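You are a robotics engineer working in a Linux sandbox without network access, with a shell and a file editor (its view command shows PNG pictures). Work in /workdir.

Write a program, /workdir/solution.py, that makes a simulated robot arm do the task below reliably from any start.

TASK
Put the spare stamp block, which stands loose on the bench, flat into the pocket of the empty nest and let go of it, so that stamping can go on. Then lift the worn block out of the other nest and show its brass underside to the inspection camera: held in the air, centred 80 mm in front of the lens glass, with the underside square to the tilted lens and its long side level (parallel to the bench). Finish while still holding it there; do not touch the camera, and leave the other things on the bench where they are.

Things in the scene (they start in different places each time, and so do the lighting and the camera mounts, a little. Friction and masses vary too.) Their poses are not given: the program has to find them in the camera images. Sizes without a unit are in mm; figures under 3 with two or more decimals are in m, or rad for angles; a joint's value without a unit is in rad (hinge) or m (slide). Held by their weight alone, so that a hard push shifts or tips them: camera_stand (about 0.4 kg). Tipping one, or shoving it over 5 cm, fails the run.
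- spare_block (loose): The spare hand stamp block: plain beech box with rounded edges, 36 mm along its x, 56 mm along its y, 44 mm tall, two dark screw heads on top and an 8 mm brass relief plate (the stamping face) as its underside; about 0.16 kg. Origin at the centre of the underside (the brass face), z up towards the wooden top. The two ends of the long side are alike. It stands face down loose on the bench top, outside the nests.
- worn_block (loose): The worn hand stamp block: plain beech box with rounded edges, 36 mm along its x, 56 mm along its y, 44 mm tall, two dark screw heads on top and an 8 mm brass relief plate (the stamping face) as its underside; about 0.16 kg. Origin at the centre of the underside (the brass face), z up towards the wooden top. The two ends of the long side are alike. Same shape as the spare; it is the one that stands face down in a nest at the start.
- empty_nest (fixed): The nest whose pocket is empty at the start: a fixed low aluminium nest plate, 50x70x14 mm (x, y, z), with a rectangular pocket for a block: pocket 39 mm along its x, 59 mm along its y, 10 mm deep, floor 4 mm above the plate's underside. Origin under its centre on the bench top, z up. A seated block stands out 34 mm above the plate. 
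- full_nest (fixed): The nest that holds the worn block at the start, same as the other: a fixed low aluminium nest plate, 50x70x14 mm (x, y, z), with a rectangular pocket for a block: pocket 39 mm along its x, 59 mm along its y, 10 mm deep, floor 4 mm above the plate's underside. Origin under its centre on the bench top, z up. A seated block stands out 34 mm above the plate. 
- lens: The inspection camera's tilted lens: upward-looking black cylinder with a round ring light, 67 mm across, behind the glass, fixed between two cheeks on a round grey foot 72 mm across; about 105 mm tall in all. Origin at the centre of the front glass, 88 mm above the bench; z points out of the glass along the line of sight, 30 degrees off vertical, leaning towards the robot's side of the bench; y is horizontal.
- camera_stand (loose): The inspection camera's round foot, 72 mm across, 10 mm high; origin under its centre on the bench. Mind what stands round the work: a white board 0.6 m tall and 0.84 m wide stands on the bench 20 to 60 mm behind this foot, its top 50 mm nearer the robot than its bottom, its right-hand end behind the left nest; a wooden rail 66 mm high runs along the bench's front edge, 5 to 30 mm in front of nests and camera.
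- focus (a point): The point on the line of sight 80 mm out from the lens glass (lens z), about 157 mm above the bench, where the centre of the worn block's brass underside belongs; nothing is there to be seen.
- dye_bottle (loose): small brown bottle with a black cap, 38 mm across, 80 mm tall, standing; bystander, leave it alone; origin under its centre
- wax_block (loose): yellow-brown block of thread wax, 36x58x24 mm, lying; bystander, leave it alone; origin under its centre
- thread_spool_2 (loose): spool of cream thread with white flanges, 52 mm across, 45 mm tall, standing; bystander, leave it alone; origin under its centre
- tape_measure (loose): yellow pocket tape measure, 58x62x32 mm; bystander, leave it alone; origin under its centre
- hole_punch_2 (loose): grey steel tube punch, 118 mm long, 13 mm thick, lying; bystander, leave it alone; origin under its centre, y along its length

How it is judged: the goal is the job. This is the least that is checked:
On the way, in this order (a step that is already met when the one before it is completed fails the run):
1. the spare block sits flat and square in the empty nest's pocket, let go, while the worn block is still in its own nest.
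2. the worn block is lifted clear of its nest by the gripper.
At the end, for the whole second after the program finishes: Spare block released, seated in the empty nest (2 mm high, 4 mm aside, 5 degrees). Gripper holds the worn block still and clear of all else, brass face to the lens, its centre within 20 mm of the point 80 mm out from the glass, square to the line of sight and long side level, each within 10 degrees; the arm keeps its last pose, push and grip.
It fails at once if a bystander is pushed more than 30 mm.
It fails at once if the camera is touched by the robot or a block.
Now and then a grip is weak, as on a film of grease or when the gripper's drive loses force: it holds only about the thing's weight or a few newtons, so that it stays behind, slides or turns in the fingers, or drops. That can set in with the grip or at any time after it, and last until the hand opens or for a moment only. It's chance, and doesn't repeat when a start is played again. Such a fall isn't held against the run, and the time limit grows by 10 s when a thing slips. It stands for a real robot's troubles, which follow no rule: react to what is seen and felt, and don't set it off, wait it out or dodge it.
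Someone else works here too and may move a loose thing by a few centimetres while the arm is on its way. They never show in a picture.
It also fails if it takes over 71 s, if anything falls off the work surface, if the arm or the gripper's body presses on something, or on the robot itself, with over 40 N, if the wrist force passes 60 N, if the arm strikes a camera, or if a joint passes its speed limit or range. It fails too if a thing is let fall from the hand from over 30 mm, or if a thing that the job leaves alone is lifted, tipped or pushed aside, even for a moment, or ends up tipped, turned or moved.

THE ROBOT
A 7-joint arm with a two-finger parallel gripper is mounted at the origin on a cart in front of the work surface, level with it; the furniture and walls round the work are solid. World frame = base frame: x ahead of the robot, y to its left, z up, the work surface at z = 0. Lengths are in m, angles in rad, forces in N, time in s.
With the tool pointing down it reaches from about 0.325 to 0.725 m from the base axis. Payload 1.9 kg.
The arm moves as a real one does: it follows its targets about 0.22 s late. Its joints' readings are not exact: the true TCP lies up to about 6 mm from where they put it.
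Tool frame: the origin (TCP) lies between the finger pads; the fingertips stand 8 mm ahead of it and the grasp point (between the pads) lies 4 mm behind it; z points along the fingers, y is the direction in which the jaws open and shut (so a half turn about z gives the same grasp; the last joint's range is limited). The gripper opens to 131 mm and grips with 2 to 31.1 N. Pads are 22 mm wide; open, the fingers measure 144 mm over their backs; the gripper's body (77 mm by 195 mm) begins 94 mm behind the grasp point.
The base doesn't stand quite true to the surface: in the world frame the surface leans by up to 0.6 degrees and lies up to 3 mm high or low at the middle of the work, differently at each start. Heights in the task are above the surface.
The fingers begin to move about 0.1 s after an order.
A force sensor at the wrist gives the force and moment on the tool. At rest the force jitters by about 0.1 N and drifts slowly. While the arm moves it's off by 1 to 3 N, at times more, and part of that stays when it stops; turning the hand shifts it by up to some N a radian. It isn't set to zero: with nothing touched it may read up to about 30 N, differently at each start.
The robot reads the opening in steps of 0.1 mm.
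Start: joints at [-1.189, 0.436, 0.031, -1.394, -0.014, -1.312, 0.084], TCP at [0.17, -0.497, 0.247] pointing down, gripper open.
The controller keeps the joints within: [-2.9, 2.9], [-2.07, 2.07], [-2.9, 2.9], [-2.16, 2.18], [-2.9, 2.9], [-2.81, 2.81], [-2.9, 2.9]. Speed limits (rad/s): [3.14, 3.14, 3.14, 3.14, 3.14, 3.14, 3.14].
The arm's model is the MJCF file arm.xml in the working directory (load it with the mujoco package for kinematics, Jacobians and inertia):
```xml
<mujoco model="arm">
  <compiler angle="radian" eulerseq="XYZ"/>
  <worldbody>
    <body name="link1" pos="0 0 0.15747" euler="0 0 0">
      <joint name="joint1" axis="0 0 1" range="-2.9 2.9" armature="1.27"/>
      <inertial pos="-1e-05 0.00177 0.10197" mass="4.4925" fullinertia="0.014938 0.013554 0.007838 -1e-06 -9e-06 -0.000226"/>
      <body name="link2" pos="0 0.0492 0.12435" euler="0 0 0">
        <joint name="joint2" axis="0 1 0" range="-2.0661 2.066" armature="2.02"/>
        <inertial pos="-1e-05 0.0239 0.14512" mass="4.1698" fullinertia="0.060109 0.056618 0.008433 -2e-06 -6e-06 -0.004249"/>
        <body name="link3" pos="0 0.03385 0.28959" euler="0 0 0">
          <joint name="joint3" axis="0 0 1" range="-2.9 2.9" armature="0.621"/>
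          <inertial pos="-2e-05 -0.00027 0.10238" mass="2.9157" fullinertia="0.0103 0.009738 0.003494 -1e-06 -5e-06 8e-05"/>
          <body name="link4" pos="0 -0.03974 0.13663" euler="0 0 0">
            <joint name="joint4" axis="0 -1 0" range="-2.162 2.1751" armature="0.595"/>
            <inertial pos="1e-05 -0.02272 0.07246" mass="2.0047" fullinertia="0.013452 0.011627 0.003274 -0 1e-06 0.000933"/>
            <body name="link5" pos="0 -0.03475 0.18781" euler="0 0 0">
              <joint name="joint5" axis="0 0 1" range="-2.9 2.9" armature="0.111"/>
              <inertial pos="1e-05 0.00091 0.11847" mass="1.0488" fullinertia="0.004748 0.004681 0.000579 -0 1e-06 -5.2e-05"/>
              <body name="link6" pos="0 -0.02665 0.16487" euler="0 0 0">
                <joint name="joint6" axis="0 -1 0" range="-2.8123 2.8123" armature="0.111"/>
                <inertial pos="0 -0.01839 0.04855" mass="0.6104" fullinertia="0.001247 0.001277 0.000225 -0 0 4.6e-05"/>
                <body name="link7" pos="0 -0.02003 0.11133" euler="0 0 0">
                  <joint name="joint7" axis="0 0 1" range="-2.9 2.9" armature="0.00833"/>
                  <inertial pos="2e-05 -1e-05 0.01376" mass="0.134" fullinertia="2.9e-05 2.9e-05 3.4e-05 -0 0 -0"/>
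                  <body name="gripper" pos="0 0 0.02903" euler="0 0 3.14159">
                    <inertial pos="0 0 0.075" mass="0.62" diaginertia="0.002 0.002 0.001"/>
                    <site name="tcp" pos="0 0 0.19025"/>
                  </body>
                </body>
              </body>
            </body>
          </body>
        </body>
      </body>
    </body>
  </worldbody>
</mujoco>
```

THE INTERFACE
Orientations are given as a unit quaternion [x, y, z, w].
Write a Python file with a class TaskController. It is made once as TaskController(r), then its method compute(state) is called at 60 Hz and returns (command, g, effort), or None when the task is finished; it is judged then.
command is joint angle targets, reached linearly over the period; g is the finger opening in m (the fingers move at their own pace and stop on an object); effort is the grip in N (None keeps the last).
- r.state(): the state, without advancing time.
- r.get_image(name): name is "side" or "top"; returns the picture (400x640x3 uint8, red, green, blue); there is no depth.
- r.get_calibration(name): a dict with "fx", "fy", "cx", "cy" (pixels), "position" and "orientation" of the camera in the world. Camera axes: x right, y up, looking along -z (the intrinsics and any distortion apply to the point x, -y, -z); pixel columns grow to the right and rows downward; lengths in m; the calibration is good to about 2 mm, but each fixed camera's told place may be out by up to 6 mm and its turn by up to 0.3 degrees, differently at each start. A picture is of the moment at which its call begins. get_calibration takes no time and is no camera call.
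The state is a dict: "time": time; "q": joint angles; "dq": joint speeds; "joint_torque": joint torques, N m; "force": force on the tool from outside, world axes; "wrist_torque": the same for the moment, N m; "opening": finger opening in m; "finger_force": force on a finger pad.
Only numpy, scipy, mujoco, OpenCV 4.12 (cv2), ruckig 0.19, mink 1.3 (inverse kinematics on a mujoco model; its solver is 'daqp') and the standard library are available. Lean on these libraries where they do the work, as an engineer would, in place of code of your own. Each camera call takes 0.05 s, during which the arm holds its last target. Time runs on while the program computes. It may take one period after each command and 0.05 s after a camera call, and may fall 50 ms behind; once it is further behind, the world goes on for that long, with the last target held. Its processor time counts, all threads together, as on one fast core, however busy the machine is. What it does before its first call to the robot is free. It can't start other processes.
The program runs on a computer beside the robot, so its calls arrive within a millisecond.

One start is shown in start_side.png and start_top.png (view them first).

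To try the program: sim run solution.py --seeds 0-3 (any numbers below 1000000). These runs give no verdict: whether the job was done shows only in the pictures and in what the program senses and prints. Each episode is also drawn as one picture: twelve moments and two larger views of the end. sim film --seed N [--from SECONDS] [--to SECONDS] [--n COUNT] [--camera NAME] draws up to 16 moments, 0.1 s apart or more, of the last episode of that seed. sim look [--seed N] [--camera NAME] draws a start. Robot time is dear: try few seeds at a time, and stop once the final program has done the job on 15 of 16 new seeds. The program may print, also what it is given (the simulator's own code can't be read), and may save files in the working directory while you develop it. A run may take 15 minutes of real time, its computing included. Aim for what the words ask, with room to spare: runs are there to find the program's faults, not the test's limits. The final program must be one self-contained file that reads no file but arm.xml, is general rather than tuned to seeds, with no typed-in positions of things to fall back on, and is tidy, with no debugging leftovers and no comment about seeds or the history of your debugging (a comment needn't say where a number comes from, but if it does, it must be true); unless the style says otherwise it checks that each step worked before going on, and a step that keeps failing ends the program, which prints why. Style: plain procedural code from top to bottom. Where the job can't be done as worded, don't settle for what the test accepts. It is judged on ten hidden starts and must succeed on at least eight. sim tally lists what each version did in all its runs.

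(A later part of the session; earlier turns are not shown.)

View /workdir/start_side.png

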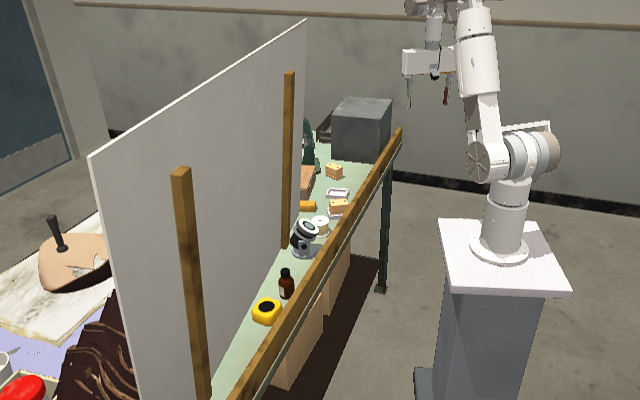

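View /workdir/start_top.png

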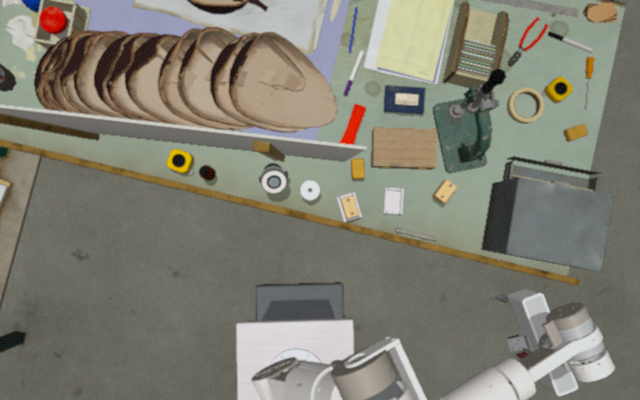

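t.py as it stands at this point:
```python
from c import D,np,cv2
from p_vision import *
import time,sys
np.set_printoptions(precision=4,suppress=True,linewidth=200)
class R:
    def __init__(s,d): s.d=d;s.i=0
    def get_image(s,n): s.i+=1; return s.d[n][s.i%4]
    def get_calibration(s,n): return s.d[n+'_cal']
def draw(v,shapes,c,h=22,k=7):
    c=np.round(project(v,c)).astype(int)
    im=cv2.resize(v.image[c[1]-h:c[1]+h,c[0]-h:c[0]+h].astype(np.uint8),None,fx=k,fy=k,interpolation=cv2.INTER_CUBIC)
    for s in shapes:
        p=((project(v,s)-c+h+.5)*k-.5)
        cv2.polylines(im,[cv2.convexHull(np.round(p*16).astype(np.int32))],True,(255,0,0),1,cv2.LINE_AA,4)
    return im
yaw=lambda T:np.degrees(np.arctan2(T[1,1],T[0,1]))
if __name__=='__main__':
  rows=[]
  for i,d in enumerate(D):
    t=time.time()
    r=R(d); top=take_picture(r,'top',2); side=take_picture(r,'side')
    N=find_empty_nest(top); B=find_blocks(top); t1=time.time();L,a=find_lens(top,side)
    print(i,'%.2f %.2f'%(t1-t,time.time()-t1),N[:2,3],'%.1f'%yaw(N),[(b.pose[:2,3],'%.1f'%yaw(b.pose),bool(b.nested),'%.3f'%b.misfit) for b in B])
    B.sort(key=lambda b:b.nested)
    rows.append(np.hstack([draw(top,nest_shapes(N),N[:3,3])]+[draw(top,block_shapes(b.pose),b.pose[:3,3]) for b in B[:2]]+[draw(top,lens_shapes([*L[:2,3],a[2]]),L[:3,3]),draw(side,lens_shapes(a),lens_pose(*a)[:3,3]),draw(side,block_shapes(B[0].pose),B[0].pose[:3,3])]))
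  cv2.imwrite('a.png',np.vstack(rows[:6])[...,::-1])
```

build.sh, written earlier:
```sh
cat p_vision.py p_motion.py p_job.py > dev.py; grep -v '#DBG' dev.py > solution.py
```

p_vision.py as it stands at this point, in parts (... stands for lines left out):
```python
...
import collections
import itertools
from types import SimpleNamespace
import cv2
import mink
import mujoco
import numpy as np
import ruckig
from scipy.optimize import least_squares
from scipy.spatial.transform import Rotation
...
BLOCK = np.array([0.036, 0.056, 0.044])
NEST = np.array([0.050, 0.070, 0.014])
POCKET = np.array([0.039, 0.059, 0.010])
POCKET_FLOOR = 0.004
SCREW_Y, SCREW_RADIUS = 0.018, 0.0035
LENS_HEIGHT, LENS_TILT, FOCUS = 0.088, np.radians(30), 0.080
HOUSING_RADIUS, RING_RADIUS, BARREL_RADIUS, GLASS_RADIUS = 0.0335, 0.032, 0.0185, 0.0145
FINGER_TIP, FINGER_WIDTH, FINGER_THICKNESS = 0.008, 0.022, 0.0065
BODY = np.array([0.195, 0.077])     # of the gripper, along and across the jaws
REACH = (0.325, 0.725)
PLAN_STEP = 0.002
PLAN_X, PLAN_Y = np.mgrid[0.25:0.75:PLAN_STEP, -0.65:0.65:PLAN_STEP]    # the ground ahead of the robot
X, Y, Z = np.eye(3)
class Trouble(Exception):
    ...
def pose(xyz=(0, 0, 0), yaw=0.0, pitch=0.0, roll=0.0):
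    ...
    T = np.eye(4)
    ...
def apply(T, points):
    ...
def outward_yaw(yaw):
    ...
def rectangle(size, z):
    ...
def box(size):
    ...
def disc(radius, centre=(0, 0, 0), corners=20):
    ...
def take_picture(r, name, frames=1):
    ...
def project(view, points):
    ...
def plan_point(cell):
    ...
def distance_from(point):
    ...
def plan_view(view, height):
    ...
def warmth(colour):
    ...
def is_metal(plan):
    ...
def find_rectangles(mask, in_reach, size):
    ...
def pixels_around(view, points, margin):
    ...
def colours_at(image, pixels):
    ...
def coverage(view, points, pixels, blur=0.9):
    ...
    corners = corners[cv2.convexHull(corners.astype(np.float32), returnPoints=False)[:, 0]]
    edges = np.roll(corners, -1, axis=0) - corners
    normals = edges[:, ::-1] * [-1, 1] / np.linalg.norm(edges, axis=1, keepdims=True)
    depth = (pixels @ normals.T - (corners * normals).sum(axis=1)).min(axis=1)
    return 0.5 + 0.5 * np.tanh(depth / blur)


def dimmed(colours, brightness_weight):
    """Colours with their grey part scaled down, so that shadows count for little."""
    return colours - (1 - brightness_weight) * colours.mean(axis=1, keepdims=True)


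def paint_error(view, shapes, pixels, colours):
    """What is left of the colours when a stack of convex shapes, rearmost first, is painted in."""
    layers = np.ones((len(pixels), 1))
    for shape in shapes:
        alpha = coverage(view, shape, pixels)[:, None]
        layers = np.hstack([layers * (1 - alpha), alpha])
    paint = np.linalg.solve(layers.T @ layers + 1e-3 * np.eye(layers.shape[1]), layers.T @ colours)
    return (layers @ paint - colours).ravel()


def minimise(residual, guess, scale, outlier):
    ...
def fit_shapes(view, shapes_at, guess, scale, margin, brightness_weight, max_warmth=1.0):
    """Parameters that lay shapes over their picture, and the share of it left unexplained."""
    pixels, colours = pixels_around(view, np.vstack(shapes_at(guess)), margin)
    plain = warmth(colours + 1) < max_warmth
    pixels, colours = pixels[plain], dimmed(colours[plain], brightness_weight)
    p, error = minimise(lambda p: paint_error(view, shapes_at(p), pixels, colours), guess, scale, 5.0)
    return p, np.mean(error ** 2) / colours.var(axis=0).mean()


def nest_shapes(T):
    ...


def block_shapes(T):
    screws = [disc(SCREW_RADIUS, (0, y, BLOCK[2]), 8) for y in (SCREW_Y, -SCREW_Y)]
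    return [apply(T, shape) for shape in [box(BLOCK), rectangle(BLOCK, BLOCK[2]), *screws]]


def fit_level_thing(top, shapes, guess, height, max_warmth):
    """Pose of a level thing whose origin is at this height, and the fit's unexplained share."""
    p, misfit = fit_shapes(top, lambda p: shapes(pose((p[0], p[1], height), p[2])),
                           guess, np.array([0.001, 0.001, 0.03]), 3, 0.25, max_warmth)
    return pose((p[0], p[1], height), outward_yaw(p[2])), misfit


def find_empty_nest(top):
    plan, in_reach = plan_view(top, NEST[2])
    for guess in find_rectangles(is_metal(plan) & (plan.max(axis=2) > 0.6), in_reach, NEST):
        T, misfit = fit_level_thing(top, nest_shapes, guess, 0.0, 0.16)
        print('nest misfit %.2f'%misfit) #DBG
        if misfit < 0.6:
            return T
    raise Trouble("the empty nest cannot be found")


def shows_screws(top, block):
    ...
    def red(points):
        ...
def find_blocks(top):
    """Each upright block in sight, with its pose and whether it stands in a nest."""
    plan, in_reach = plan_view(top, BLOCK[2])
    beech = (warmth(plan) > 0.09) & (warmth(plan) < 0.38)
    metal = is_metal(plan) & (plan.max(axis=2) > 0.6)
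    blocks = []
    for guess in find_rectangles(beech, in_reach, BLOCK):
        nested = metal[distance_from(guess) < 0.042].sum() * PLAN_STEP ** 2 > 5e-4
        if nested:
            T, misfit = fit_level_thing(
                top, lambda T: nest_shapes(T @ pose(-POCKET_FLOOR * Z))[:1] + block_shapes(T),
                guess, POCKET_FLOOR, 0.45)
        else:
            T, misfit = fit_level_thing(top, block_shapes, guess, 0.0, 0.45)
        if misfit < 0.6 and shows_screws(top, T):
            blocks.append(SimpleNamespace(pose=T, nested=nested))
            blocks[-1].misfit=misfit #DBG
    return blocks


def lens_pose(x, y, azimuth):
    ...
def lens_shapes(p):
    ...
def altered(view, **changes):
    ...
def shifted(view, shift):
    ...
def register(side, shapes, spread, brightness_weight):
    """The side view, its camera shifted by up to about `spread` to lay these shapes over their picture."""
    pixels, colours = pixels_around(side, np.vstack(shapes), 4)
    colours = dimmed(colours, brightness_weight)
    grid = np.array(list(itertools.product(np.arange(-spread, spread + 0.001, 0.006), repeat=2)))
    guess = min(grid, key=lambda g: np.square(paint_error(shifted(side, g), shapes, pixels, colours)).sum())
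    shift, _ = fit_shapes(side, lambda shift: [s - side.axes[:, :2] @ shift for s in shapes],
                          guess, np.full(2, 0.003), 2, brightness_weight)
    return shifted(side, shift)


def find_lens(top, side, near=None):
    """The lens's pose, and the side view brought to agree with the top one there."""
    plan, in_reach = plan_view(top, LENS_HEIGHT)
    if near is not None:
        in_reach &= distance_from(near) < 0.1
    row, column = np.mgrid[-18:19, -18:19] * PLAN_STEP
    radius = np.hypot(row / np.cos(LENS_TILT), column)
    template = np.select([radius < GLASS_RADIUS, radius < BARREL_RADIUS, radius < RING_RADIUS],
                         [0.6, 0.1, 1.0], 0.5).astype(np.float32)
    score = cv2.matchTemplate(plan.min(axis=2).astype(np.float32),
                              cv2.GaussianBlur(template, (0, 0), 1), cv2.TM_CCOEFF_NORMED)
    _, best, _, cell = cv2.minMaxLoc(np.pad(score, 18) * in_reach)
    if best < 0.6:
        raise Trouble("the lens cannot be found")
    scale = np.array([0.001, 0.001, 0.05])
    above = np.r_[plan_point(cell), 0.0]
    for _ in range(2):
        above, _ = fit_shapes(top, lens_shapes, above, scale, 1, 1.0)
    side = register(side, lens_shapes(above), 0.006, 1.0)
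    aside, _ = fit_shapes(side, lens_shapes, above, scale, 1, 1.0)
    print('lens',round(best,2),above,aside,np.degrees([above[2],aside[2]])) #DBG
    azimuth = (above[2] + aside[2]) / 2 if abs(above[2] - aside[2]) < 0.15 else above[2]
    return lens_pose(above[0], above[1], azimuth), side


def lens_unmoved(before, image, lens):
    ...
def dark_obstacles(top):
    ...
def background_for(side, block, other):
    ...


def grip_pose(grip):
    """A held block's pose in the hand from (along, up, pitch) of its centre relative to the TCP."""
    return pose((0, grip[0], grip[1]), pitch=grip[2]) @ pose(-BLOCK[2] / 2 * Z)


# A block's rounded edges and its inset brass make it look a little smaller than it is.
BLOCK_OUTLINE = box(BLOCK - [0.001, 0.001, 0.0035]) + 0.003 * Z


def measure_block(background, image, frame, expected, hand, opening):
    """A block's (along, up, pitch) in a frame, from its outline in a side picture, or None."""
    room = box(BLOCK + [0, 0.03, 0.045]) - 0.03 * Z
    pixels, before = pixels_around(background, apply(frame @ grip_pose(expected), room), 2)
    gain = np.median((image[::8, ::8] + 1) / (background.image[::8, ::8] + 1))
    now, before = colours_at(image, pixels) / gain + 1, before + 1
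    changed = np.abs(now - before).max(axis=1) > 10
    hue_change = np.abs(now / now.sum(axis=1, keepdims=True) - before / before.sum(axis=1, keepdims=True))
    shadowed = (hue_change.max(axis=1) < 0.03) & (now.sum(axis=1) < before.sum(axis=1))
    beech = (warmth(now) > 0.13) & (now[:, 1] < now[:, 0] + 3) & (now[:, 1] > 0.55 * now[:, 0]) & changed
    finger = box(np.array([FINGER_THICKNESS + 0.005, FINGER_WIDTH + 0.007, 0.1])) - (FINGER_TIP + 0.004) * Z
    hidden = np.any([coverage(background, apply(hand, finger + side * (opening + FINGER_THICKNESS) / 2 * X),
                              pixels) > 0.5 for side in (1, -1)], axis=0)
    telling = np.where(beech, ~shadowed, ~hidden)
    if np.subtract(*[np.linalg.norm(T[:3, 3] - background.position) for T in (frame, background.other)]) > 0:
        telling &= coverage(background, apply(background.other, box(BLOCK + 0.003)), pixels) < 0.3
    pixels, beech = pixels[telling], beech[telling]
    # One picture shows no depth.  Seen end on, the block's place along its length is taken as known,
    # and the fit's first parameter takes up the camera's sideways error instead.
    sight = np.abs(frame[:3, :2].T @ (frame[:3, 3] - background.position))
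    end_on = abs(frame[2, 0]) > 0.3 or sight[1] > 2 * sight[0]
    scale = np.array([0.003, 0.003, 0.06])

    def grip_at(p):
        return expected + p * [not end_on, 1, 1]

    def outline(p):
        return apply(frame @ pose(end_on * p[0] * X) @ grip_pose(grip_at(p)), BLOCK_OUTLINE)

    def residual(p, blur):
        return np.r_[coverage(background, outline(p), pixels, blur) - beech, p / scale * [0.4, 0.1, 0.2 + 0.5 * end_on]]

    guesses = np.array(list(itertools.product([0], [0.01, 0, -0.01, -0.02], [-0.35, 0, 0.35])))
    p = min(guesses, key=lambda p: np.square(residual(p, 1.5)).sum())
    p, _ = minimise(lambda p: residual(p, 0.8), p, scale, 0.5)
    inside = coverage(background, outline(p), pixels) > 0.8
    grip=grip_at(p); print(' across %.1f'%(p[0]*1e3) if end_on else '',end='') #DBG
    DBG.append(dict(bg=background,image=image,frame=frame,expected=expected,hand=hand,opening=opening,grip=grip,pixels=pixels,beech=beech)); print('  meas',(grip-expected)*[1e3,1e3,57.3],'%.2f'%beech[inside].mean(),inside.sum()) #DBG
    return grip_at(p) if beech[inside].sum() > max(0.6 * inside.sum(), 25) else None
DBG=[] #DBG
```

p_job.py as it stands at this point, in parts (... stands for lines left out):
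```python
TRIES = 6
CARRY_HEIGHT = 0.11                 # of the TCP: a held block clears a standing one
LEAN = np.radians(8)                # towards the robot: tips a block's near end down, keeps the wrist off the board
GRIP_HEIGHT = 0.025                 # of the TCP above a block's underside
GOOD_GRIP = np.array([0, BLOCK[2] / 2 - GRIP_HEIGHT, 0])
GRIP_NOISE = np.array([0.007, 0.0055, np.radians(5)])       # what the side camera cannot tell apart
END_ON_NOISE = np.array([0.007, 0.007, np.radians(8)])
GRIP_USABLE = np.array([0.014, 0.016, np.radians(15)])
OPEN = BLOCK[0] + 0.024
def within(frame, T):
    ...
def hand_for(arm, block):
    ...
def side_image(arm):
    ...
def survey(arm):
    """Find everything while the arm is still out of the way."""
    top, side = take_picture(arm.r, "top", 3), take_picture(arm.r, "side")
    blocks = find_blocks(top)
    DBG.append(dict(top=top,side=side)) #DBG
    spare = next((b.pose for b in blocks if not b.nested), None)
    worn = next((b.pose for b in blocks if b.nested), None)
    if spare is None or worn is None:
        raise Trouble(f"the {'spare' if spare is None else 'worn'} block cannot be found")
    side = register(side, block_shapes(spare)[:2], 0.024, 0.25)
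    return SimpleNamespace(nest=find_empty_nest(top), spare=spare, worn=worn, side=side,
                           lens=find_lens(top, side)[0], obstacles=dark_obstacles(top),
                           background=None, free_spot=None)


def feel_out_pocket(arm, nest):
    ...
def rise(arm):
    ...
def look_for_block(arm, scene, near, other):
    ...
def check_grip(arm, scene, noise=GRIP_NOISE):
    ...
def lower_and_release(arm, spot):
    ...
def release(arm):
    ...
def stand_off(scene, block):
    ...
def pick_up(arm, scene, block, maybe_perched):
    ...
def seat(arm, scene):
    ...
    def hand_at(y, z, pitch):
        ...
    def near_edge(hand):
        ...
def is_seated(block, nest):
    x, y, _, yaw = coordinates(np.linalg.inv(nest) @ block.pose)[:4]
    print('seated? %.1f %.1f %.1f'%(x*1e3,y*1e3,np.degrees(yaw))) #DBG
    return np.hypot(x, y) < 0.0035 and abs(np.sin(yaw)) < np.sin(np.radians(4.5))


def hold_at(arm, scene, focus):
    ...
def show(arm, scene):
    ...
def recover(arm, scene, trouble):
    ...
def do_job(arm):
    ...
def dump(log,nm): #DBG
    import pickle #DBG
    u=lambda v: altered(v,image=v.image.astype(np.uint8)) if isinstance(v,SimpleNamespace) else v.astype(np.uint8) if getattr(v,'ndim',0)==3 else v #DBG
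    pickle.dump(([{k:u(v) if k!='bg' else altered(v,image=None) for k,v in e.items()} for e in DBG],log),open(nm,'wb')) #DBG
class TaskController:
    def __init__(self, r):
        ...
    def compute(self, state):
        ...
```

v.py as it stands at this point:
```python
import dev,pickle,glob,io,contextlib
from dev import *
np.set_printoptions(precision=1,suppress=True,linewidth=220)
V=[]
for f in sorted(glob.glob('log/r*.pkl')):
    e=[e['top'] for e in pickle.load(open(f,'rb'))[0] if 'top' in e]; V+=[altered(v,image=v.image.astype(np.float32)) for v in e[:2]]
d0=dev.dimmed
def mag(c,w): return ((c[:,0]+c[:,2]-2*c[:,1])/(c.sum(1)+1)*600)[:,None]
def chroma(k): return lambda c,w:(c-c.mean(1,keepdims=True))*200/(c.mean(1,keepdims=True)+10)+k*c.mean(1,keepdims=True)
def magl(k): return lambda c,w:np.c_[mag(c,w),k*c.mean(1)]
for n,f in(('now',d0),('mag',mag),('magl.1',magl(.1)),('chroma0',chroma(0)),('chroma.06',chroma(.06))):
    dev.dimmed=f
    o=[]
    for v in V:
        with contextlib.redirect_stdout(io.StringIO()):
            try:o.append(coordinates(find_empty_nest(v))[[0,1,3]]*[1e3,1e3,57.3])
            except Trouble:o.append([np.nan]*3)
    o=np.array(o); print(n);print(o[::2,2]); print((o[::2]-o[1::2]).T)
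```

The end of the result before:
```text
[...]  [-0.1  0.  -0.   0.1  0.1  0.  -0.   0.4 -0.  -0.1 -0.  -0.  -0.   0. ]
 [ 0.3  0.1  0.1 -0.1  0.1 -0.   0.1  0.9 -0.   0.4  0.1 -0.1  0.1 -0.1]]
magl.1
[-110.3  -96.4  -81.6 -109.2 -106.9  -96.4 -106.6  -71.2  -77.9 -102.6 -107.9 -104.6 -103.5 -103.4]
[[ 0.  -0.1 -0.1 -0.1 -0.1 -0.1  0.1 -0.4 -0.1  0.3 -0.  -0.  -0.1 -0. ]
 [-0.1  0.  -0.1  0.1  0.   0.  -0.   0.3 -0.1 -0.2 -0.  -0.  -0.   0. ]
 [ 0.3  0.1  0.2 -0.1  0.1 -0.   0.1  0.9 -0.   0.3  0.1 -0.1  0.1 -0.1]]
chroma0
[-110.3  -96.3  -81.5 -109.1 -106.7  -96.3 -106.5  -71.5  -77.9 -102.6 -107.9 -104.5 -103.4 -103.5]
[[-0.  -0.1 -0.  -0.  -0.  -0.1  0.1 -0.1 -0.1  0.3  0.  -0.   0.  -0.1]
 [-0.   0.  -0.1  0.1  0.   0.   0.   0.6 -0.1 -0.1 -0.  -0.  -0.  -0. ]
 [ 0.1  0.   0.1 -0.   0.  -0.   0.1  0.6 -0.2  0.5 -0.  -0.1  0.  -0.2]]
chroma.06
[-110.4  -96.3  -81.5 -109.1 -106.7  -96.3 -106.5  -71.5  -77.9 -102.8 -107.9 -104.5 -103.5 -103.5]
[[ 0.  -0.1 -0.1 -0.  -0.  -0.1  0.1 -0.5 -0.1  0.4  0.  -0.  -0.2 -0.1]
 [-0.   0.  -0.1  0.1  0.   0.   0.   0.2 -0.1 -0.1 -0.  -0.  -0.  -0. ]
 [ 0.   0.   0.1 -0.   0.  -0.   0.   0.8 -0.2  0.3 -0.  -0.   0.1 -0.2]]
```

```bash
cd /workdir; python - <<'E'
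s=open('p_vision.py').read()
a=s.index("def dimmed"); b=s.index("def paint_error")
s=s[:a]+'''def full_colour(colours):
    return colours


def dimmed(colours):
    """Colours with their grey part scaled down, so that shadows count for little."""
    return colours - 0.75 * colours.mean(axis=1, keepdims=True)


def hue_only(colours):
    """Colours without their brightness, so that shadows do not count at all."""
    grey = colours.mean(axis=1, keepdims=True)
    return 200 * (colours - grey) / (grey + 10)


'''+s[b:]
s=s.replace("dimmed(colours[plain], brightness_weight)","tone(colours[plain])").replace("dimmed(colours, brightness_weight)","tone(colours)").replace("brightness_weight","tone")
s=s.replace("guess, height, max_warmth):","guess, height, tone, max_warmth):").replace("3, 0.25, max_warmth)","3, tone, max_warmth)")
s=s.replace("guess, 0.0, 0.16)","guess, 0.0, hue_only, 0.16)").replace("POCKET_FLOOR, 0.45)","POCKET_FLOOR, dimmed, 0.45)").replace("guess, 0.0, 0.45)","guess, 0.0, dimmed, 0.45)")
s=s.replace("scale, 1, 1.0)","scale, 1, full_colour)").replace("0.006, 1.0)","0.006, full_colour)")
open('p_vision.py','w').write(s)
s=open('p_job.py').read()
s=s.replace("0.024, 0.25)","0.024, dimmed)")
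open('p_job.py','w').write(s)
E
sh build.sh; sim run dev.py --seeds 23,27,30-35 | grep -v -E "drawn|^    lens 0|shift 0.000"
```

```text
seed 23: ran (33.66 s, 0.88 s of it while the program computed)
  peaks (forces smoothed over 0.04 s; joint_speed as a share of its limit): {'wrist_N': 6.25, 'joint_speed': 0.39}; upsets: ['spare_block was moved 27 mm at 1.4 s']
  printed:
    nest misfit 0.08
    7.5 offset [-4.07  6.18  1.08]
    9.2 look [ 458.9 -160.6    4.  -106.7] [ 483.2 -410.7    0.   -96. ] 0.09 0.1
      meas [-1.15  1.49 -2.1 ] 0.97 170
    13.9 F 30.9  meas [-1.88 -2.01 -1.29] 1.00 140
    15.5 F 30.9  meas [-1.22 -1.24 -1.  ] 1.00 166
    18.2 dip [ -0.01 -22.52   6.14]
    20.2 wall [  0.05 -30.45   8.81]
    22.3 floor [  0.05 -29.39   3.83]
    24.3 look [ 459.2 -160.6    4.  -106.7] [ 459.7 -275.9    4.  -102.3] 0.1 0.06
    seated? -113.7 -26.1 -4.1
    seated? -1.3 -0.5 0.3
    28.8 F 31.0  meas [-2.03 -3.88 -1.71] 0.97 179
    31.9 F 31.0 across 2.7  meas [ 0.   -2.7  -5.24] 0.98 377
    32.3 F 31.0 across 2.5  meas [ 0.   -2.42 -4.86] 0.99 377
    32.3 final err [ 0.15 -0.27 -0.07] [ 0.73  0.3  -0.14 -2.06 -0.73 -0.62  0.01]
      lens corr 0.9780340142701651
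    Done: the spare block is seated and the worn block is held at the focus.
    log/r1799221263379.pkl min grip 30.858927369117737
seed 27: ran (50.15 s, 1.23 s of it while the program computed)
  peaks (forces smoothed over 0.04 s; joint_speed as a share of its limit): {'wrist_N': 7.74, 'joint_speed': 0.7}; upsets: ['spare_block was moved 32 mm at 1.5 s']
  printed:
    nest misfit 0.17
    7.7 offset [-7.78  4.62 -1.12]
    9.6 look [ 475.5 -278.     4.   -97.9] [ 466.6 -409.1    0.   -73.5] 0.09 0.06
      meas [-0.33 -0.43  2.16] 0.95 188
    14.2 F 30.9  meas [0.46 1.13 1.88] 1.00 143
    16.1 F 30.9  meas [ 3.19 -0.37  1.32] 0.91 157
    18.7 dip [ -0.   -22.52   8.37]
    20.6 wall [  0.02 -30.72  11.06]
    22.7 floor [ -0.   -29.55   6.36]
    24.7 look [ 475.5 -278.     4.   -97.9] [ 461.7 -169.5    4.  -103.5] 0.09 0.11
    seated? 101.8 38.2 5.6
    seated? -0.4 -0.5 0.0
    29.2 F 30.9  meas [0.72 2.05 1.98] 1.00 167
    32.5 F 30.9 across 3.5  meas [ 0.    1.19 22.64] 0.98 362
    32.5 s: the block sits badly in the fingers
      meas [ -0.66   1.8  -21.69] 1.00 152
    39.8 look [ 461.7 -169.6    4.  -103.5] [ 466.1 -410.5    0.   -73.7] 0.13 0.06
      meas [ 0.08 -0.83  0.24] 0.97 183
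    44.4 F 30.9  meas [0.65 1.03 3.27] 1.00 144
    48.3 F 30.9 across 2.5  meas [ 0.   -5.51  2.31] 0.99 338
    48.7 F 30.9 across 2.8  meas [ 0.   -5.21  2.27] 0.99 340
    48.7 final err [-0.14 -0.07  0.44] [ 1.02  0.35 -0.68 -2.05  0.2  -0.31  1.72]
      lens corr 0.9999734018521768
    Done: the spare block is seated and the worn block is held at the focus.
    log/r1799221284583.pkl min grip 30.891902446746826
seed 30: ran (33.64 s, 0.89 s of it while the program computed)
  peaks (forces smoothed over 0.04 s; joint_speed as a share of its limit): {'wrist_N': 6.38, 'joint_speed': 0.36}
  printed:
    nest misfit 0.06
    8.0 offset [ 1.6   5.04 -2.83]
    9.7 look [ 446.1 -167.     4.   -86.8] [ 453.5 -420.     0.   -87.9] 0.26 0.09
      meas [0.61 0.2  1.98] 0.99 167
    14.3 F 31.0  meas [ 0.64  0.25 -0.18] 1.00 116
    15.9 F 31.0  meas [0.77 0.27 0.31] 1.00 172
    18.6 dip [ -0.01 -22.49   6.24]
    20.5 wall [  0.07 -29.72   8.95]
    22.6 floor [  0.06 -28.63   3.91]
    24.6 look [ 460.1 -275.6    4.  -106.9] [ 446.1 -167.1    4.   -86.8] 0.16 0.26
    seated? -0.2 -0.0 0.0
    29.1 F 31.0  meas [-0.95 -2.79 -0.11] 0.98 136
    31.9 F 31.0 across 0.0  meas [ 0.    1.42 -1.01] 0.99 360
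    32.2 F 31.0 across 0.1  meas [ 0.    0.94 -2.23] 0.98 357
    32.2 final err [ 0.1  -0.34 -0.06] [ 0.9   0.33 -0.4  -2.08 -0.6  -0.47 -0.22]
      lens corr 0.9998062830045457
    Done: the spare block is seated and the worn block is held at the focus.
    log/r1799221278782.pkl min grip 30.99114418029785
seed 31: ran (34.05 s, 0.9 s of it while the program computed)
  peaks (forces smoothed over 0.04 s; joint_speed as a share of its limit): {'wrist_N': 8.25, 'joint_speed': 0.55}; upsets: ['spare_block was moved 18 mm at 1.5 s']
  printed:
    nest misfit 0.08
    7.8 offset [-11.02  -0.35  -1.95]
    9.8 look [ 466.4 -291.7    4.   -92.6] [ 453.7 -399.1    0.  -122.6] 0.14 0.08
      meas [1.34 1.05 2.79] 0.99 174
    14.4 F 30.9  meas [-1.32  2.2   1.05] 1.00 164
    16.2 F 30.9  meas [-0.13  0.39 -0.13] 0.91 175
    18.9 dip [ -0.01 -22.52   7.98]
    20.8 wall [  0.02 -30.81  10.65]
    22.9 floor [ -0.03 -29.79   5.54]
    24.9 look [ 466.3 -291.7    4.   -92.6] [ 467.9 -170.5    4.  -104.3] 0.16 0.14
    seated? 117.3 27.8 11.8
    seated? -0.5 -0.7 0.1
    29.4 F 30.9  meas [-0.49  0.96  1.33] 1.00 157
    32.3 F 30.9 across 1.9  meas [ 0.   -3.49  2.21] 1.00 295
    32.6 F 30.9 across 3.1  meas [ 0.   -4.1   0.59] 0.99 296
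    32.6 final err [-0.14  0.2   0.23] [ 0.55  0.33 -0.67 -1.99  0.82 -0.52  0.58]
      lens corr 0.9992917788733146
    Done: the spare block is seated and the worn block is held at the focus.
    log/r1799221267119.pkl min grip 30.887439250946045
seed 32: ran (54.69 s, 1.11 s of it while the program computed)
  peaks (forces smoothed over 0.04 s; joint_speed as a share of its limit): {'wrist_N': 8.38, 'joint_speed': 0.51}
  printed:
    nest misfit 0.18
    8.6 offset [-4.89 -9.02 -1.02]
    10.6 look [ 461.2 -260.     4.   -98.4] [ 489.8 -409.6    0.  -108.7] 0.11 0.06
      meas [0.29 0.01 1.02] 0.99 196
    15.3 F 31.0  meas [-0.8   2.64  2.05] 1.00 143
    17.3 F 31.0  meas [1.17 1.23 0.57] 0.91 130
    20.0 dip [  0.   -22.55   6.91]
    21.6 wall [  0.23 -28.71   9.93]
    23.2 floor [ -0.09 -28.15   8.71]
    23.2 s: the block did not come down on the pocket's floor
      meas [-1.31  3.27 11.35] 1.00 141
    30.1 look [ 461.2 -260.     4.   -98.4] [ 488.1 -411.     0.  -108.9] 0.11 0.06
      meas [-0.02 -0.31  0.29] 0.99 186
    34.8 F 31.0  meas [-1.26  2.02 -0.53] 1.00 142
    36.8 F 31.0  meas [1.14 1.36 0.14] 0.90 125
    39.5 dip [ -0.01 -22.49   7.09]
    41.3 wall [  0.12 -29.49   9.94]
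    43.4 floor [  0.12 -28.22   4.68]
    45.4 look [ 461.2 -259.9    4.   -98.4] [ 452.  -149.3    4.   -83.8] 0.08 0.26
    seated? 110.4 -0.9 -14.1
    seated? -0.6 1.0 0.5
    49.9 F 31.0  meas [-1.67  2.16  0.68] 1.00 160
    52.9 F 31.0 across 1.4  meas [ 0.   -1.72 -0.35] 0.99 287
    53.2 F 31.0 across 1.5  meas [ 0.   -1.81 -1.79] 0.99 287
    53.2 final err [-0.04  0.09  0.11] [ 0.86  0.39 -0.83 -2.02  0.69 -0.4   1.05]
      lens corr 0.9109886079983894
    Done: the spare block is seated and the worn block is held at the focus.
    log/r1799221361783.pkl min grip 30.971839427947998
seed 33: ran (35.38 s, 0.88 s of it while the program computed)
  peaks (forces smoothed over 0.04 s; joint_speed as a share of its limit): {'wrist_N': 8.8, 'joint_speed': 0.34}; upsets: ['spare_block was moved 18 mm at 9.6 s']
  printed:
    nest misfit 0.24
    8.2 offset [-3.79  0.91 -2.82]
    10.2 look [ 455.9 -285.6    4.  -101. ] [ 473.  -431.3    0.   -68.4] 0.11 0.09
      meas [ 0.65 -0.8  -1.08] 1.00 190
    14.9 F 30.9  meas [-0.96  0.39  1.46] 1.00 144
    16.9 F 31.0  meas [ 2.33 -0.06  0.84] 0.85 124
    19.6 dip [  0.01 -22.53   6.47]
    21.7 wall [  0.26 -31.76   9.26]
    23.8 floor [  0.21 -29.8    4.67]
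    25.8 look [ 455.9 -285.6    4.  -101. ] [ 454.3 -160.3    4.   -90.2] 0.11 0.18
    seated? 125.6 0.6 -11.5
    seated? 0.3 -0.1 -0.7
    30.3 F 31.0  meas [-0.54  1.25 -0.53] 1.00 158
    33.7 F 31.0 across -0.9  meas [ 0.   -1.72 -1.45] 0.95 320
    34.0 F 31.0 across -0.6  meas [ 0.   -1.67 -0.51] 0.95 316
    34.0 final err [-0.05 -0.18  0.04] [ 1.06  0.36 -0.67 -2.09 -0.17 -0.32 -0.84]
      lens corr 0.9997659774338162
    Done: the spare block is seated and the worn block is held at the focus.
    log/r1799221330635.pkl min grip 30.930989384651184
seed 34: ran (33.74 s, 0.92 s of it while the program computed)
  peaks (forces smoothed over 0.04 s; joint_speed as a share of its limit): {'wrist_N': 6.68, 'joint_speed': 0.5}
  printed:
    nest misfit 0.04
    8.3 offset [-0.46  8.86 -5.67]
    10.0 look [ 442.3 -409.8    0.   -57. ] [ 445.  -158.7    4.   -84.9] 0.07 0.27
      meas [-0.36 -0.56 -1.52] 1.00 189
    14.6 F 30.9  meas [ 0.5   0.13 -0.27] 1.00 144
    16.2 F 30.9  meas [ 0.69 -0.82  3.85] 1.00 167
    18.9 dip [  0.02 -22.49   7.02]
    20.7 wall [  0.05 -29.33   9.61]
    22.8 floor [  0.19 -28.32   4.86]
    24.8 look [ 449.  -281.1    4.   -75.2] [ 445.  -158.8    4.   -84.9] 0.11 0.26
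    seated? -0.5 0.5 -0.1
    29.3 F 31.0  meas [-0.82 -3.55  6.85] 0.98 158
    32.0 F 31.0 across -0.7  meas [ 0.    0.08 -6.7 ] 0.98 326
    32.3 F 31.0 across -0.5  meas [ 0.    0.07 -6.5 ] 0.99 326
    32.3 final err [ 0.13 -0.27 -0.1 ] [ 0.77  0.33 -0.2  -2.07 -0.73 -0.67 -0.04]
      lens corr 0.9989086805109285
    Done: the spare block is seated and the worn block is held at the focus.
    log/r1799221327742.pkl min grip 30.880767703056335
seed 35: ran (34.7 s, 1.02 s of it while the program computed)
  peaks (forces smoothed over 0.04 s; joint_speed as a share of its limit): {'wrist_N': 7.07, 'joint_speed': 0.51}; upsets: ['spare_block was moved 22 mm at 1.3 s']
  printed:
    nest misfit 0.03
    8.2 offset [-1.89  2.54 -3.08]
    9.8 look [ 450.8 -153.3    4.   -86.6] [ 468.7 -451.     0.  -111.6] 0.18 0.34
    shift 0.018
      meas [-0.28  2.59  0.48] 1.00 178
    14.9 F 30.9  meas [ 0.89 -0.54 -2.15] 1.00 138
    16.6 F 30.9  meas [ 1.57 -1.74  1.09] 0.99 149
    19.2 dip [ -0.   -22.49   7.8 ]
    21.1 wall [  0.07 -30.03  10.43]
    23.3 floor [  0.19 -28.98   5.42]
    25.3 look [ 454.  -292.2    4.   -89.8] [ 451.2 -152.7    4.   -87.4] 0.08 0.32
    seated? 0.2 0.3 0.0
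    29.9 F 30.9  meas [ 0.05 -1.08 -0.11] 0.99 159
    33.0 F 30.9 across 3.0  meas [ 0.   -5.4   0.71] 1.00 351
    33.3 F 30.9 across 3.2  meas [ 0.   -5.38  0.9 ] 1.00 353
    33.3 final err [0.1  0.08 0.06] [ 1.    0.37 -0.69 -2.01  0.45 -0.35  1.36]
      lens corr 0.8726767740551601
    Done: the spare block is seated and the worn block is held at the focus.
    log/r1799221327355.pkl min grip 30.867551565170288
8 run
```

```bash
cd /workdir; cat > v.py <<'E'
from dev import *
import pickle
from t import draw
out=[]
for f,ks in(('1799221284583',(3,4,8)),('1799221327742',(3,4)),('1799221263379',(3,4))):
    E=[e for e in pickle.load(open(f'log/r{f}.pkl','rb'))[0] if 'grip' in e]
    for k in ks:
        e=E[k];T=e['frame']@grip_pose(e['grip']); v=altered(e['bg'],image=e['image']); m=altered(v,image=v.image*0+128); m.image[e['pixels'][:,1],e['pixels'][:,0]]=e['beech'][:,None]*255
        out.append(np.vstack([draw(v,[],T[:3,3]+[0,0,.02],20,7)]+[draw(x,block_shapes(T)[:2],T[:3,3]+[0,0,.02],20,7) for x in(v,m)]))
cv2.imwrite('b.png',np.hstack(out)[...,::-1])
E
python v.py
```

View /workdir/b.png

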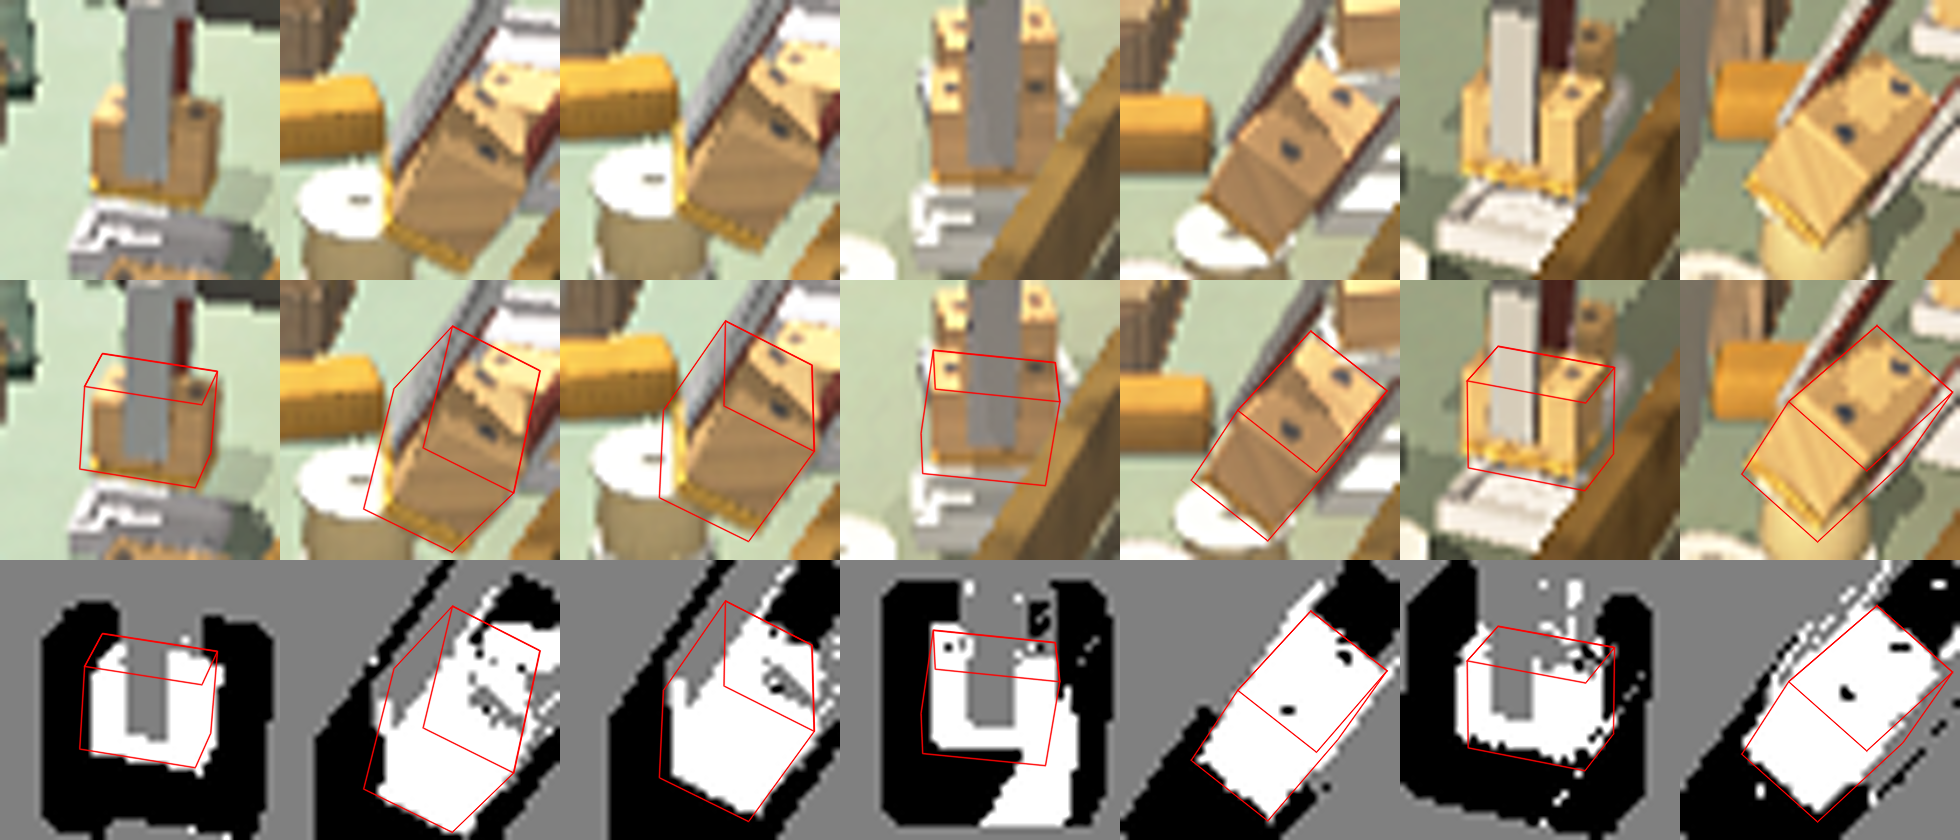

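```bash
cd /workdir; cp dev.py old.py; python - <<'E'
s=open('p_vision.py').read()
a=s.index("    changed = np.abs(now"); b=s.index("    finger = box(")
s=s[:a]+'''    changed = np.abs(now - before).max(axis=1) > 6
    beech = is_wooden(now) & changed
'''+s[b:]
s=s.replace("np.where(beech, ~shadowed, ~hidden)","np.where(beech, ~is_wooden(before), ~hidden)    # wood before wood may be a change of light")
s=s.replace("# A block's rounded edges",'''def is_wooden(colours):
    red, green, _ = colours.T
    return (warmth(colours) > 0.13) & (green < red + 3) & (green > 0.55 * red)


# A block's rounded edges''')
open('p_vision.py','w').write(s)
s=open('p_job.py').read()
s=s.replace("u(v) if k!='bg' else altered(v,image=None)","u(v)")
open('p_job.py','w').write(s)
E
sh build.sh; cat > v.py <<'E'
import dev,old,pickle,glob,io,contextlib
from dev import *
np.set_printoptions(precision=0,suppress=True,linewidth=250)
E=[]
for f in sorted(glob.glob('log/r*.pkl')):
    E+=[e for e in pickle.load(open(f,'rb'))[0] if 'grip' in e and e['bg'].image is not None and e['opening']==.036]
for e in E:
    if not hasattr(e['bg'],'other'): e['bg'].other=pose((0,-3,0))
for end in(0,1):
  for m in(old,dev):
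    o=[]
    for e in E:
        if (abs(e['frame'][2,0])>.3)!=end: continue
        ex=np.array([0,-.001,0])
        with contextlib.redirect_stdout(io.StringIO()):
            g=m.measure_block(altered(e['bg'],image=e['bg'].image.astype(np.float32)),e['image'].astype(np.float32),e['frame'],ex,e['hand'],e['opening'])
        o.append((g-ex)*[1e3,1e3,57.3] if g is not None else [np.nan]*3)
    o=np.array(o); print(end,m.__name__,'%.1f %.1f %.1f'%tuple(np.nanstd(o,0)));print(o.T)
E
python v.py
```

```text
0 old 1.2 2.1 1.5
[[-1. -1.  0. -0.  1. -1.  0.  1.  1. -1.  0.  0. -0. -1.  1. -0.  1. -1. -0.  1.  2. -0.  0.  0. -0. -0. -0. -2. -1. -0.  0. -0. -0. -0.  1. -2.  0. -5.]
 [-1.  1.  1. -0. -1. -1. -2. -1. -2. -1.  1. -6.  2.  2.  2. -0. -1. -2.  2.  1. -2.  1. -2.  2.  0. -0. -2. -2. -1.  3.  0. -2. -0.  1. -1.  0. -1.  8.]
 [ 2. -1. -1.  2.  0.  0.  0.  1. -3.  1. -0. -3. -0.  3.  1.  2.  0.  2.  1. -1. -0.  2.  2. -0. -1.  1. -1. -1. -3.  3.  2.  2.  0.  1.  2.  1. -1.  0.]]
0 dev 1.2 2.5 4.1
[[ -1.  -1.   0.  -0.   1.  -1.   0.   1.   1.  -1.   0.   1.  -0.  -0.   1.   0.   1.  -1.  -0.   1.   2.  -0.   1.   0.  -0.   0.  -0.  -2.  -1.  -0.   0.  -0.  -0.  -0.   1.  -2.   0.  -5.]
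 [ -1.   9.   1.  -1.  -2.  -2.  -2.  -1.  -3.  -1.   1.  -7.   2.   2.   2.  -1.  -2.  -3.   2.   1.  -2.   1.  -1.   2.   0.   1.  -1.  -3.  -2.   3.   1.  -2.  -0.   1.  -1.   0.  -1.   4.]
 [  2. -23.  -1.   2.  -1.   0.   0.   1.  -1.   1.  -0.  -2.  -1.   3.   1.   2.  -1.   2.   1.  -1.   1.   2.   1.  -0.  -1.  -1.  -0.  -1.  -3.   3.   1.   2.   0.   1.   1.   1.  -1.   6.]]
1 old 0.0 3.4 2.0
[[ 0.  0.  0.  0.  0.  0.  0.  0.  0.  0.  0.  0.  0.  0.  0.  0.  0.  0.  0.  0.  0.  0.  0.  0.  0.  0.]
 [ 0. -0. -1. -1. -3. -3. -4. -4.  0. -0. -1. -1. -3. -3. -2. -2. -2. -1. -1. -5. -5. -1. -1.  8.  8.  8.]
 [-2. -1.  2.  3. -2. -2. -0. -1.  1.  2.  4.  4.  0.  1.  4.  4.  4. -0. -1.  0. -1.  2.  1.  3.  3.  3.]]
1 dev 0.0 3.4 2.2
[[ 0.  0.  0.  0.  0.  0.  0.  0.  0.  0.  0.  0.  0.  0.  0.  0.  0.  0.  0.  0.  0.  0.  0.  0.  0.  0.]
 [-0. -0. -0. -0. -2. -2. -4. -4.  0. -0. -1. -0. -3. -2. -2. -2. -2. -1. -1. -5. -5. -2. -1.  8.  8.  8.]
 [-2. -1.  5.  5. -0. -1. -0. -1.  1.  1.  4.  4. -1.  0.  4.  4.  3. -1. -1.  0. -1.  1.  1.  2.  4.  4.]]
```

```bash
cd /workdir; python - <<'E'
s=open('p_vision.py').read()
a=s.index("    telling = np.where"); b=s.index("    # One picture shows")
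s=s[:a]+'''    # Wood where there was wood before may be just a change of light, so it counts for less.
    weight = np.where(beech, np.where(is_wooden(before), WW, 1.0), ~hidden)
    if np.subtract(*[np.linalg.norm(T[:3, 3] - background.position) for T in (frame, background.other)]) > 0:
        weight *= coverage(background, apply(background.other, box(BLOCK + 0.003)), pixels) < 0.3
    pixels, beech, weight = pixels[weight > 0], beech[weight > 0], weight[weight > 0]
'''+s[b:]
s=s.replace("np.r_[coverage(background, outline(p), pixels, blur) - beech, p / scale * [0.4, 0.1, 0.2 + 0.5 * end_on]]","np.r_[weight * (coverage(background, outline(p), pixels, blur) - beech), p / scale * PRIOR]")
s=s.replace("    inside = coverage(background, outline(p)",'''    level, _ = minimise(lambda p: residual(np.r_[p, 0], 0.8), p[:2], scale[:2], 0.5)
    GAIN.append(np.square(residual(np.r_[level, 0], 0.8)).sum() - np.square(residual(p, 0.8)).sum()) #DBG
    inside = coverage(background, outline(p)''')
s=s.replace("DBG=[] #DBG","DBG=[];GAIN=[];WW=.4;PRIOR=[.4,.2,.4] #DBG")
open('p_vision.py','w').write(s)
E
sh build.sh; cat > v.py <<'E'
import dev,pickle,glob,io,contextlib
from dev import *
np.set_printoptions(precision=1,suppress=True,linewidth=250)
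E=[]
for f in sorted(glob.glob('log/r*.pkl')):
    E+=[e for e in pickle.load(open(f,'rb'))[0] if 'grip' in e and e['bg'].image is not None and e['opening']==.036]
for e in E:
    if not hasattr(e['bg'],'other'): e['bg'].other=pose((0,-3,0))
for end in(0,1):
 for ww in(.25,.5):
  for dp in(0,.17,-.17):
    o=[];dev.GAIN.clear();dev.WW=ww
    for e in E:
        if (abs(e['frame'][2,0])>.3)!=end: continue
        ex=np.array([0,-.001,dp])
        with contextlib.redirect_stdout(io.StringIO()):
            g=measure_block(altered(e['bg'],image=e['bg'].image.astype(np.float32)),e['image'].astype(np.float32),e['frame'],ex,e['hand'],e['opening'])
        o.append((g-ex)*[1e3,1e3,57.3] if g is not None else [np.nan]*3)
    o=np.array(o); print(end,ww,dp,'dz',np.percentile(o[:,1],[0,10,50,90,100]),'pitch',np.percentile(o[:,2],[0,10,50,90,100]),'gain',np.percentile(dev.GAIN,[0,10,50,90,100]))
E
python v.py
```

```text
0 0.25 0 dz [-6.6 -2.5 -0.6  2.2  4.6] pitch [-3.  -1.1  0.4  1.9  5.5] gain [-0.   0.   0.1  0.5  1.1]
0 0.25 0.17 dz [-6.6 -2.4 -0.5  2.2  4.1] pitch [-12.4 -10.1  -8.3  -6.3  -2.9] gain [ 0.8  1.8  6.  11.4 13. ]
0 0.25 -0.17 dz [-6.6 -2.4 -0.6  2.5 10.5] pitch [-27.2   6.7   9.2  11.2  15.3] gain [-3.   3.   5.9  9.9 10.8]
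0 0.5 0 dz [-6.1 -2.3 -0.7  2.1  5.2] pitch [-2.8 -1.1  0.5  1.9  5.2] gain [-0.5  0.   0.1  0.5  1. ]
0 0.5 0.17 dz [-6.  -2.3 -0.7  2.   5.1] pitch [-12.3  -9.9  -8.5  -6.4  -3.6] gain [ 0.9  2.4  6.2 11.5 14. ]
0 0.5 -0.17 dz [-6.2 -2.2 -0.6  2.1  5.2] pitch [ 5.8  7.6  9.6 11.4 14.9] gain [-2.6  3.3  6.4 10.5 10.8]
1 0.25 0 dz [-5.2 -4.1 -1.3  4.   8.2] pitch [-2.4 -1.4  1.1  4.8  5.5] gain [0.  0.  0.3 2.9 3.6]
1 0.25 0.17 dz [-5.2 -4.2 -1.3  4.   8.4] pitch [-11.6 -10.4  -7.5  -2.5  -1.7] gain [ 0.1  0.2  5.1 11.5 14.9]
1 0.25 -0.17 dz [-5.2 -4.1 -1.3  4.   8.2] pitch [ 1.3  5.3 10.4 14.3 15.2] gain [ 0.   0.5 14.7 26.4 27.8]
1 0.5 0 dz [-5.2 -4.2 -1.3  3.9  8. ] pitch [-2.7 -1.7  1.4  4.4  5. ] gain [0.  0.  0.3 2.8 3.1]
1 0.5 0.17 dz [-5.2 -4.2 -1.3  4.   8.2] pitch [-11.5 -10.7  -7.3  -3.5  -2.7] gain [ 0.2  0.6  5.2 11.6 15. ]
1 0.5 -0.17 dz [-5.2 -4.1 -1.3  3.9  8. ] pitch [ 0.2  5.1 10.6 13.9 14.5] gain [ 0.   0.4 14.9 26.1 27.1]
```

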